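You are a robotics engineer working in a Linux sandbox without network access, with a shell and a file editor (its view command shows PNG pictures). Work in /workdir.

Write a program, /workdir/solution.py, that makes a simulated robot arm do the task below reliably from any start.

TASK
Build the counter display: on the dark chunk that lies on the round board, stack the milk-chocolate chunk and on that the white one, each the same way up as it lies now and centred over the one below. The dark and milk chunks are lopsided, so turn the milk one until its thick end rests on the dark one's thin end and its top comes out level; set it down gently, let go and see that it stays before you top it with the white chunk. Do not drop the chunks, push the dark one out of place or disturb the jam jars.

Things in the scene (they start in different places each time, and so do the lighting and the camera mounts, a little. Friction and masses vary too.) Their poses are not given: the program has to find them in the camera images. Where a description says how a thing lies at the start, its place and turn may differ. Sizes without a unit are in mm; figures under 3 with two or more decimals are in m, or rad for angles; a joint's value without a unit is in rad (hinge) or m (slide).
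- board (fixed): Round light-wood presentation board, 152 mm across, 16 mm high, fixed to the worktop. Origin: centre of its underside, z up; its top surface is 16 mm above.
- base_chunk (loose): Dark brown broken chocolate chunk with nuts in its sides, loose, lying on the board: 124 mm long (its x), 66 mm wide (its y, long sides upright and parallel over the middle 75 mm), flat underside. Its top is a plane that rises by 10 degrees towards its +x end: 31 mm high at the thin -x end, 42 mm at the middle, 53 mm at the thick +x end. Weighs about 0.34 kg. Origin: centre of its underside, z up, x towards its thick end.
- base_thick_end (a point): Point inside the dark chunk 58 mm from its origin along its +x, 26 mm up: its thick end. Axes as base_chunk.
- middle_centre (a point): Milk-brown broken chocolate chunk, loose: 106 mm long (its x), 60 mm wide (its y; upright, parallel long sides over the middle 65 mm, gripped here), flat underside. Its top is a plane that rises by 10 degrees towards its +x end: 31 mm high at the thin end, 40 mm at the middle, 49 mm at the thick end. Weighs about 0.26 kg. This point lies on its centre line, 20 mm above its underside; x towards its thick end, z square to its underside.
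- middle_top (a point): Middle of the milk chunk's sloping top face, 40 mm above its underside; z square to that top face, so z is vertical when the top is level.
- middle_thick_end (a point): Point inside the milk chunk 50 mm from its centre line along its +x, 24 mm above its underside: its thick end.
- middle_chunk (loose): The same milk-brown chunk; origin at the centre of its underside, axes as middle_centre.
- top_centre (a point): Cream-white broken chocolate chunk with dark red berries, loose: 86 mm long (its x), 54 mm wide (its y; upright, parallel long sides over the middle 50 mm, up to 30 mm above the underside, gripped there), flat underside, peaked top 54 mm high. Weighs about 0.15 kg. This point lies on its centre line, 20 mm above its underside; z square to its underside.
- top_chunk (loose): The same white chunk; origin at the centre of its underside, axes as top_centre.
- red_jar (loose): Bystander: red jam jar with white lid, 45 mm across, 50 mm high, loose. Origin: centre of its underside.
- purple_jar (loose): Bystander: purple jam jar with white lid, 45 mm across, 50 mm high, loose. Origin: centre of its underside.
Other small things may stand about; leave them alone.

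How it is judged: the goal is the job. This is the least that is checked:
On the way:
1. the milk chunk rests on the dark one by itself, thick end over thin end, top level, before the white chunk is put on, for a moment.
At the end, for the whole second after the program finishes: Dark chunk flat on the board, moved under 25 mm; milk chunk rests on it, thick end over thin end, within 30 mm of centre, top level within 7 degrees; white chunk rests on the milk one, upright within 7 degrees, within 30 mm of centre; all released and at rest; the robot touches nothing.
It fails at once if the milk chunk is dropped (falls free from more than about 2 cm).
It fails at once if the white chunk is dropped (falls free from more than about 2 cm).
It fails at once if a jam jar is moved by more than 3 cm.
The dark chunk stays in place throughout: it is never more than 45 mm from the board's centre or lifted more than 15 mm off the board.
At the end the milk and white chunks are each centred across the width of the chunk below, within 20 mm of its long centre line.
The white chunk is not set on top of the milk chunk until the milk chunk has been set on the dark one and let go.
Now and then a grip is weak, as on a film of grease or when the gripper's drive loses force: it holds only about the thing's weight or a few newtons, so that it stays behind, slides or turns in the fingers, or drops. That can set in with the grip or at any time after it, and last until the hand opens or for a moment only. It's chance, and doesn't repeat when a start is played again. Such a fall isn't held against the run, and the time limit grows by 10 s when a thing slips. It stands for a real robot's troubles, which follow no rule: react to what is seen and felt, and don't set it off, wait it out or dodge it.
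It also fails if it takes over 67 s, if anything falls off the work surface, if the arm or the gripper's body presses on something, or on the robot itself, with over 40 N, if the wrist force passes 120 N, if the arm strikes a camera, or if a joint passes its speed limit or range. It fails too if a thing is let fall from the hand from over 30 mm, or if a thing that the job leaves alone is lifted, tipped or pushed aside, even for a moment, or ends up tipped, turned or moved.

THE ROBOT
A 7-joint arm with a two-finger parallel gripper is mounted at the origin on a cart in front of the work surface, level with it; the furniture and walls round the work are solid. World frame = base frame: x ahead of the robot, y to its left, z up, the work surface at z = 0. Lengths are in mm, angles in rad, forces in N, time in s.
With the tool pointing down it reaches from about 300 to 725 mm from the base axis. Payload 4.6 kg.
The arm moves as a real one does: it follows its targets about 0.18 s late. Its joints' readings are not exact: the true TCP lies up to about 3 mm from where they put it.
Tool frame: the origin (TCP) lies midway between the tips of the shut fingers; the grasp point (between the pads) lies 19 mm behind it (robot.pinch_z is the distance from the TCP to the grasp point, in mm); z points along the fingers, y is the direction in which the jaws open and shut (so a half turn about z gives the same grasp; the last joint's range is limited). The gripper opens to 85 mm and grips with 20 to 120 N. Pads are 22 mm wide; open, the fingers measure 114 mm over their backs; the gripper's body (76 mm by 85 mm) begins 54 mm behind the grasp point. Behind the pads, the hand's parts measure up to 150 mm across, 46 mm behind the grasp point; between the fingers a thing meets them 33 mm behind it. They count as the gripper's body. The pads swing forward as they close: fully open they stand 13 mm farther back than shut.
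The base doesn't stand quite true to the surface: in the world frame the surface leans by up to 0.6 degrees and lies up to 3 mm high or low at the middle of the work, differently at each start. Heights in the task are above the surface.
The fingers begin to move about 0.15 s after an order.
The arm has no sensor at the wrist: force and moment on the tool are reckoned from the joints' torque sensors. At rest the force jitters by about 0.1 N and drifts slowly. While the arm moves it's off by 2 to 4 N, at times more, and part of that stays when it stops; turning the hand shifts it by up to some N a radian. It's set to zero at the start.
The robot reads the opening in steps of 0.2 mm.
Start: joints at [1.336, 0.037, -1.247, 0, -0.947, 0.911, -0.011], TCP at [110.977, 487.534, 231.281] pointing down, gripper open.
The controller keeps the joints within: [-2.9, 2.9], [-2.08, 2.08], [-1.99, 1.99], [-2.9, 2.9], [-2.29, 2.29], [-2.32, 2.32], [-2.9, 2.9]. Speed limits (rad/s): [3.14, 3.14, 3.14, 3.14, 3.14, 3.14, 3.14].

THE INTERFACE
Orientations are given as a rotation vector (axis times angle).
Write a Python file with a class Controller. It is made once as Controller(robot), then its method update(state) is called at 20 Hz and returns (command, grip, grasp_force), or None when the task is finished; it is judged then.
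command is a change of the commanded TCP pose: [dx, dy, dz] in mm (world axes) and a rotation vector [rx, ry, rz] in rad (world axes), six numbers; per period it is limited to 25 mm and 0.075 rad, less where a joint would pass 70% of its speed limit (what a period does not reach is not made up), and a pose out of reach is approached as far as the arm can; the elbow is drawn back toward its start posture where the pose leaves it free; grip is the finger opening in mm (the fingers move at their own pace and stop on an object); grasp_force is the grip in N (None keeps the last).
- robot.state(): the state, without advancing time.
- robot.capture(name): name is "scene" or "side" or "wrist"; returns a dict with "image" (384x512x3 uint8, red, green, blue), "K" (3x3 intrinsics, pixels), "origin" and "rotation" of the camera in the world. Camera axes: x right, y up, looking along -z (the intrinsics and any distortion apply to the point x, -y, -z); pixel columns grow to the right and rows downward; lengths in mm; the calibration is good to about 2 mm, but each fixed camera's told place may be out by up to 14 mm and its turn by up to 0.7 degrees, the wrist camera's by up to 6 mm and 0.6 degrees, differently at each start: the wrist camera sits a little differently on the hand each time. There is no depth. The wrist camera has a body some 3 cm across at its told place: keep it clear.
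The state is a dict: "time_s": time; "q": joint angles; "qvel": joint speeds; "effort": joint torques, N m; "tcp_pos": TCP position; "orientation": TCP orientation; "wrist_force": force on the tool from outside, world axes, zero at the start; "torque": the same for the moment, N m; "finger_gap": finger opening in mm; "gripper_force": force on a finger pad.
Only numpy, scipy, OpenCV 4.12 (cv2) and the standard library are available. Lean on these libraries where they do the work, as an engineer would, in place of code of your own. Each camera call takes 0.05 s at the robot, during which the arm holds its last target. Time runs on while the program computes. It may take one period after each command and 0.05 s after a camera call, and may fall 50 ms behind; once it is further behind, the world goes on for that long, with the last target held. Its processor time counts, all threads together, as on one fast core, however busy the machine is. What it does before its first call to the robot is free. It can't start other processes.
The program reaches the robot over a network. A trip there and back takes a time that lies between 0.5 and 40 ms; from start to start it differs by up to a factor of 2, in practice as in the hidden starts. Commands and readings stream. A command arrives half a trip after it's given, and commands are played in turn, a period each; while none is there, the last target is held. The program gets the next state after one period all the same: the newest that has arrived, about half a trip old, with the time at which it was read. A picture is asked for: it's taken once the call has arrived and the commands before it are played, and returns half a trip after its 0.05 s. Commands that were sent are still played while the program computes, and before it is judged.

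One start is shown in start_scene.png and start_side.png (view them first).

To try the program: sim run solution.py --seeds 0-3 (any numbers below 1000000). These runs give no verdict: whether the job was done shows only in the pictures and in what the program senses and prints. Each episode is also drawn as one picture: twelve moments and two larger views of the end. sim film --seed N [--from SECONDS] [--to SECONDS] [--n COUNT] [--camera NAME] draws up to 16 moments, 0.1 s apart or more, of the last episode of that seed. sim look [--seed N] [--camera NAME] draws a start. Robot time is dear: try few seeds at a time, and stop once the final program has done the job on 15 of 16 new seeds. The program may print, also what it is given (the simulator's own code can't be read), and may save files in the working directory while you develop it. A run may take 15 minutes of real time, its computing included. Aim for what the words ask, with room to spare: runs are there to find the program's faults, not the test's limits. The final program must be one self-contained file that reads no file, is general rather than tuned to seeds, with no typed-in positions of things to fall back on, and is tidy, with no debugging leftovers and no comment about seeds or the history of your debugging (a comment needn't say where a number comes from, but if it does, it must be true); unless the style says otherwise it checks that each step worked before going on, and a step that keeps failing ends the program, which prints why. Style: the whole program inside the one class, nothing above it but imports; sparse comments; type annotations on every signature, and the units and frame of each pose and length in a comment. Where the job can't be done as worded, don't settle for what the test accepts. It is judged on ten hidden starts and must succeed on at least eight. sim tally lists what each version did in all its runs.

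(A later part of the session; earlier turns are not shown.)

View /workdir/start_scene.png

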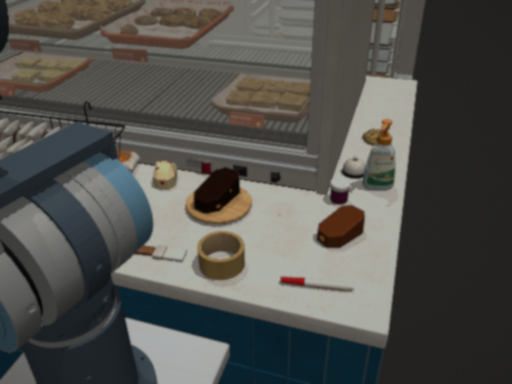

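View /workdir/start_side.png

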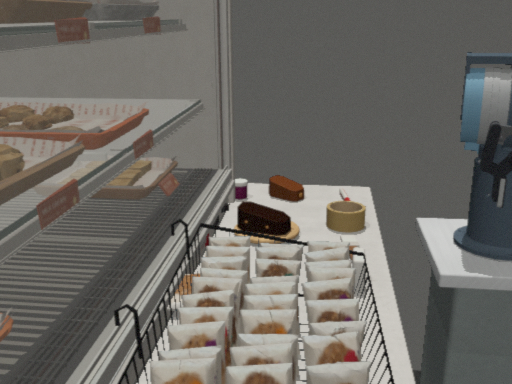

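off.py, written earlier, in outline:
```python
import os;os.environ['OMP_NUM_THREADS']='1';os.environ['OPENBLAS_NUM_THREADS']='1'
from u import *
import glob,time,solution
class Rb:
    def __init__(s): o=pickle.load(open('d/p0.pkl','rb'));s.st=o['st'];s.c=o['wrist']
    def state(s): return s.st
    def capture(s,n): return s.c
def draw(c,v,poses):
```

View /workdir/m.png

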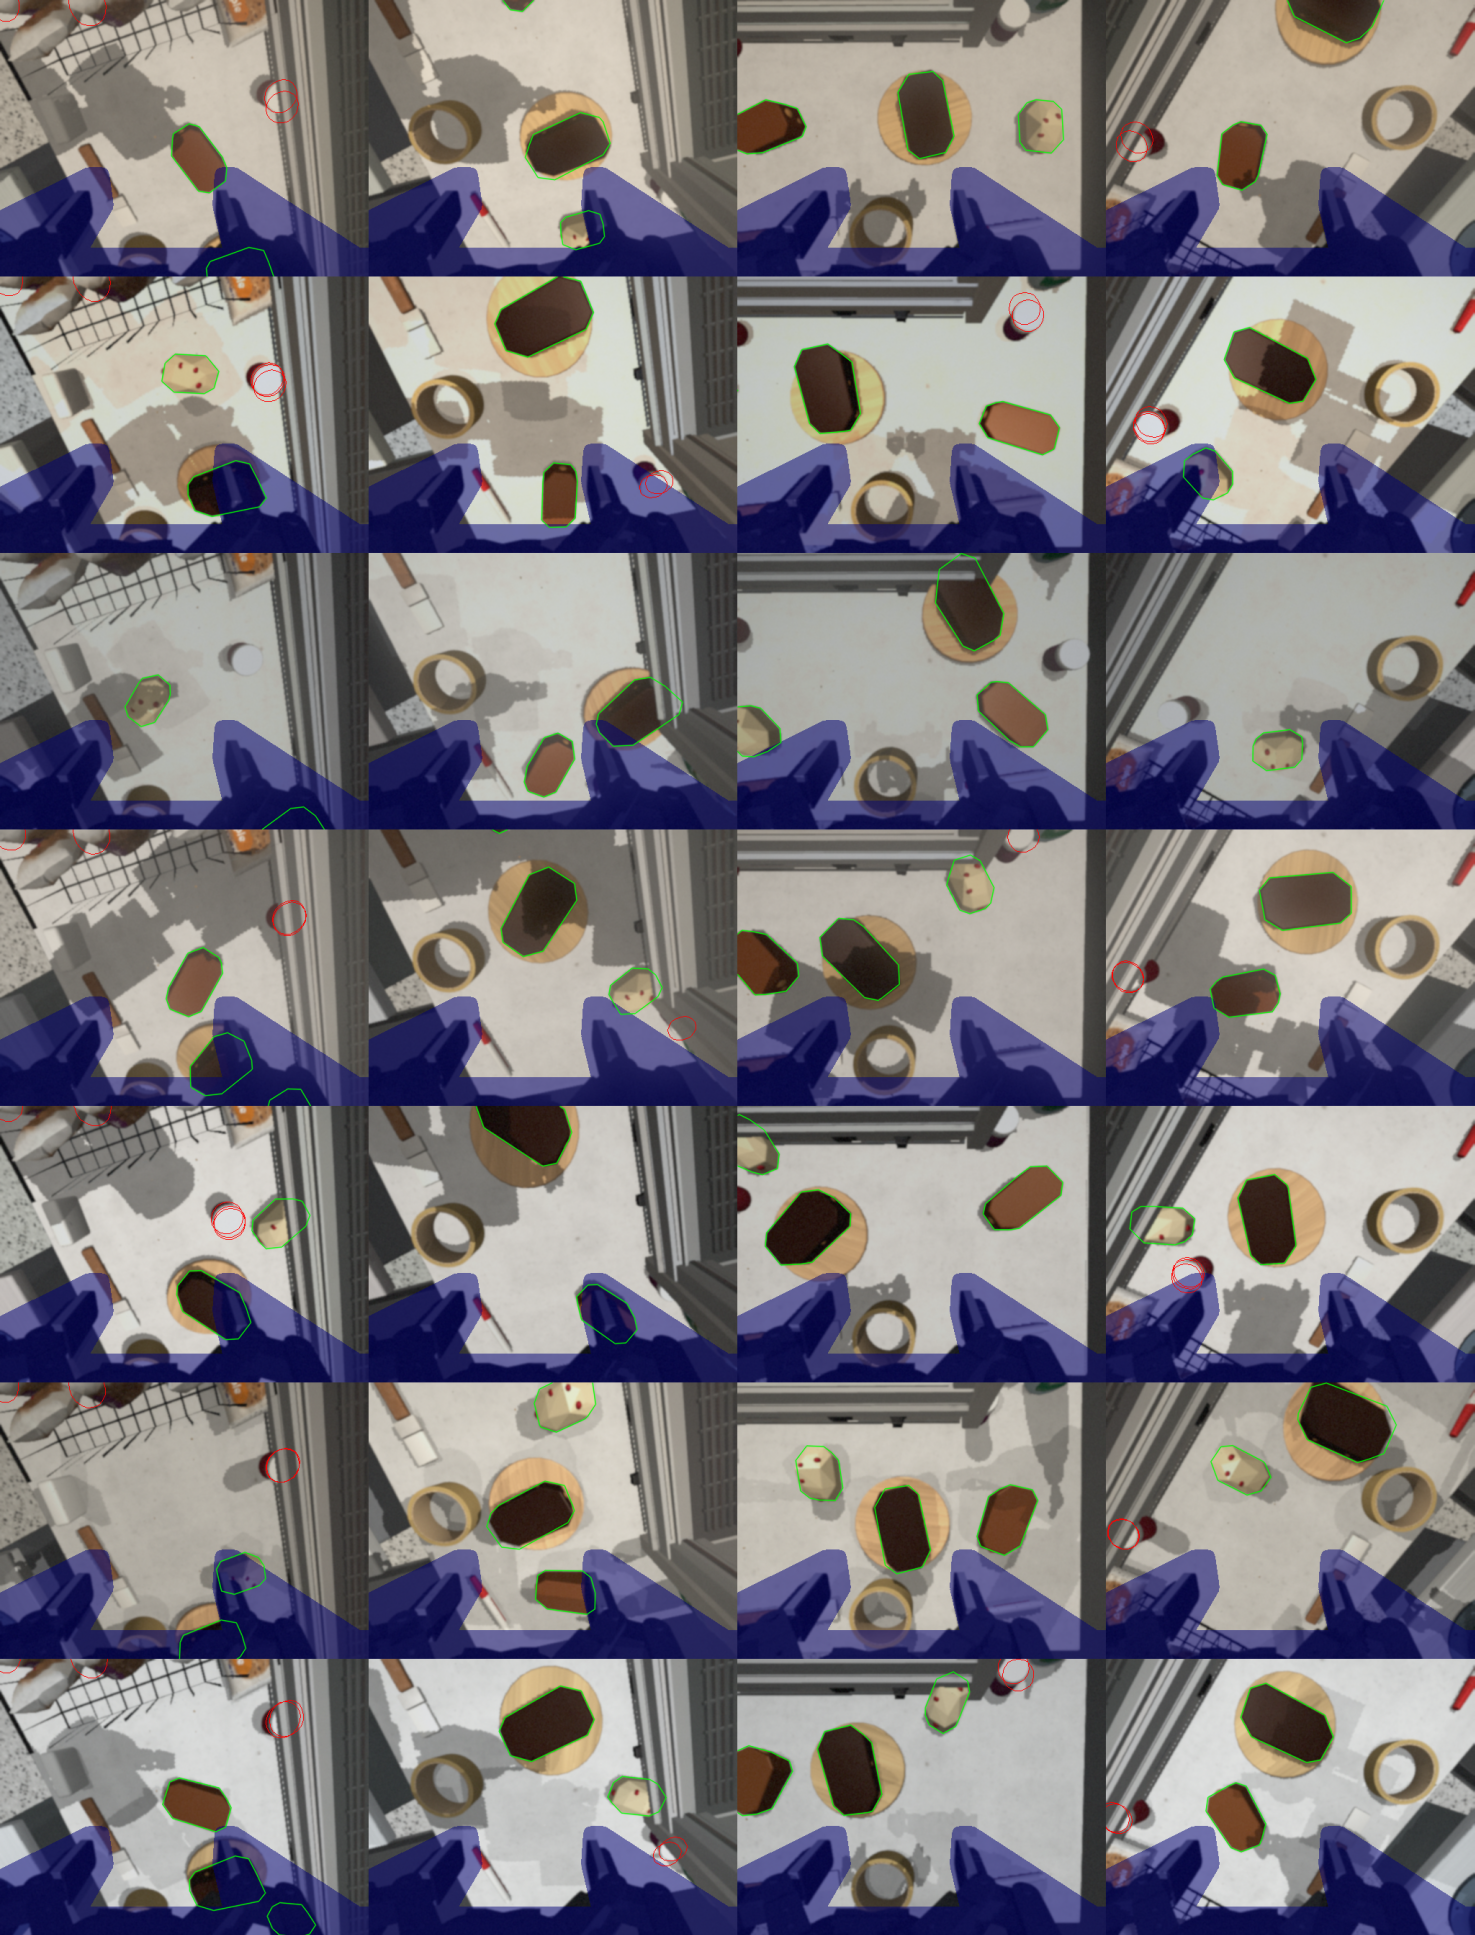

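```bash
cd /workdir; cat > ber.py <<'E'
from off import *
from scipy.optimize import least_squares
st,O,X=pickle.load(open('fit0.pkl','rb'));rays=[];T=[]
for i,n in enumerate(['d/p1.pkl']+sorted(glob.glob('d/s_*'))):
    f,caps,l=pickle.load(open(n,'rb'));r=Rb();c=solution.Controller(r);P,mt=st[i];c.mount=c._pose(mt[:3],mt[3:]);p=c._pose(P['white'][:3],[0,0,P['white'][3]])
    for s,cam in caps[(i==0):19]:
        r.c=cam;v=c._look();m=(v['berry']&c._silhouette(v,c._apply(p,c.shapes['white']),4)&v['free']).astype('u1')
        _,_,S,C=cv2.connectedComponentsWithStats(m);cam=np.linalg.inv(p)@v['pose']@c.mount
        if i in(0,2,3,6,7):
          for u in C[1:][S[1:,4]>5]:
            d=cam[:3,:3]@np.linalg.solve(v['K'],[*u,1]);rays.append((cam[:3,3],d/np.linalg.norm(d)))
        if i in (1,3,4,5,7) and (m.sum()>10):
            u=c._project(v,p[None,:3,3]+[0,0,25])[0];im=v['image'][...,::-1].copy();im2=im.copy();im2[v['white']]=(0,255,0);im2[v['berry']]=(255,0,255);im2[v['jam']]=(255,255,0)
            T.append(np.vstack([cv2.resize(cv2.getRectSubPix(a.astype('u1'),(130,130),tuple(map(float,u))),(170,170)) for a in (im,im2)]))
cv2.imwrite('m.png',np.hstack(T[:11]))
o=np.array([r[0] for r in rays]);d=np.array([r[1] for r in rays]);G=np.mgrid[-46:47:2,-30:31:2,8:58:2].reshape(3,-1).T
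for k in range(7):
    D=np.linalg.norm(np.cross(G[:,None]-o,d),axis=2);g=G[np.exp(-(D/2)**2).sum(1).argmax()];near=np.linalg.norm(np.cross(g-o,d),axis=1)<3.5
    x=least_squares(lambda x:np.cross(x-o[near],d[near]).ravel(),g).x;print(x.round(1),near.sum());o=o[~near];d=d[~near]
    if len(o)<2:break
print(len(o))
E
python3 ber.py
```

View /workdir/m.png

```text
[-13.   12.1  46.1] 20
[ 14.  -14.   46.8] 16
[-7.1 -9.6 52.2] 17
[41.5 -2.7 23.2] 13
[-41.6   0.2  17.5] 6
0
```

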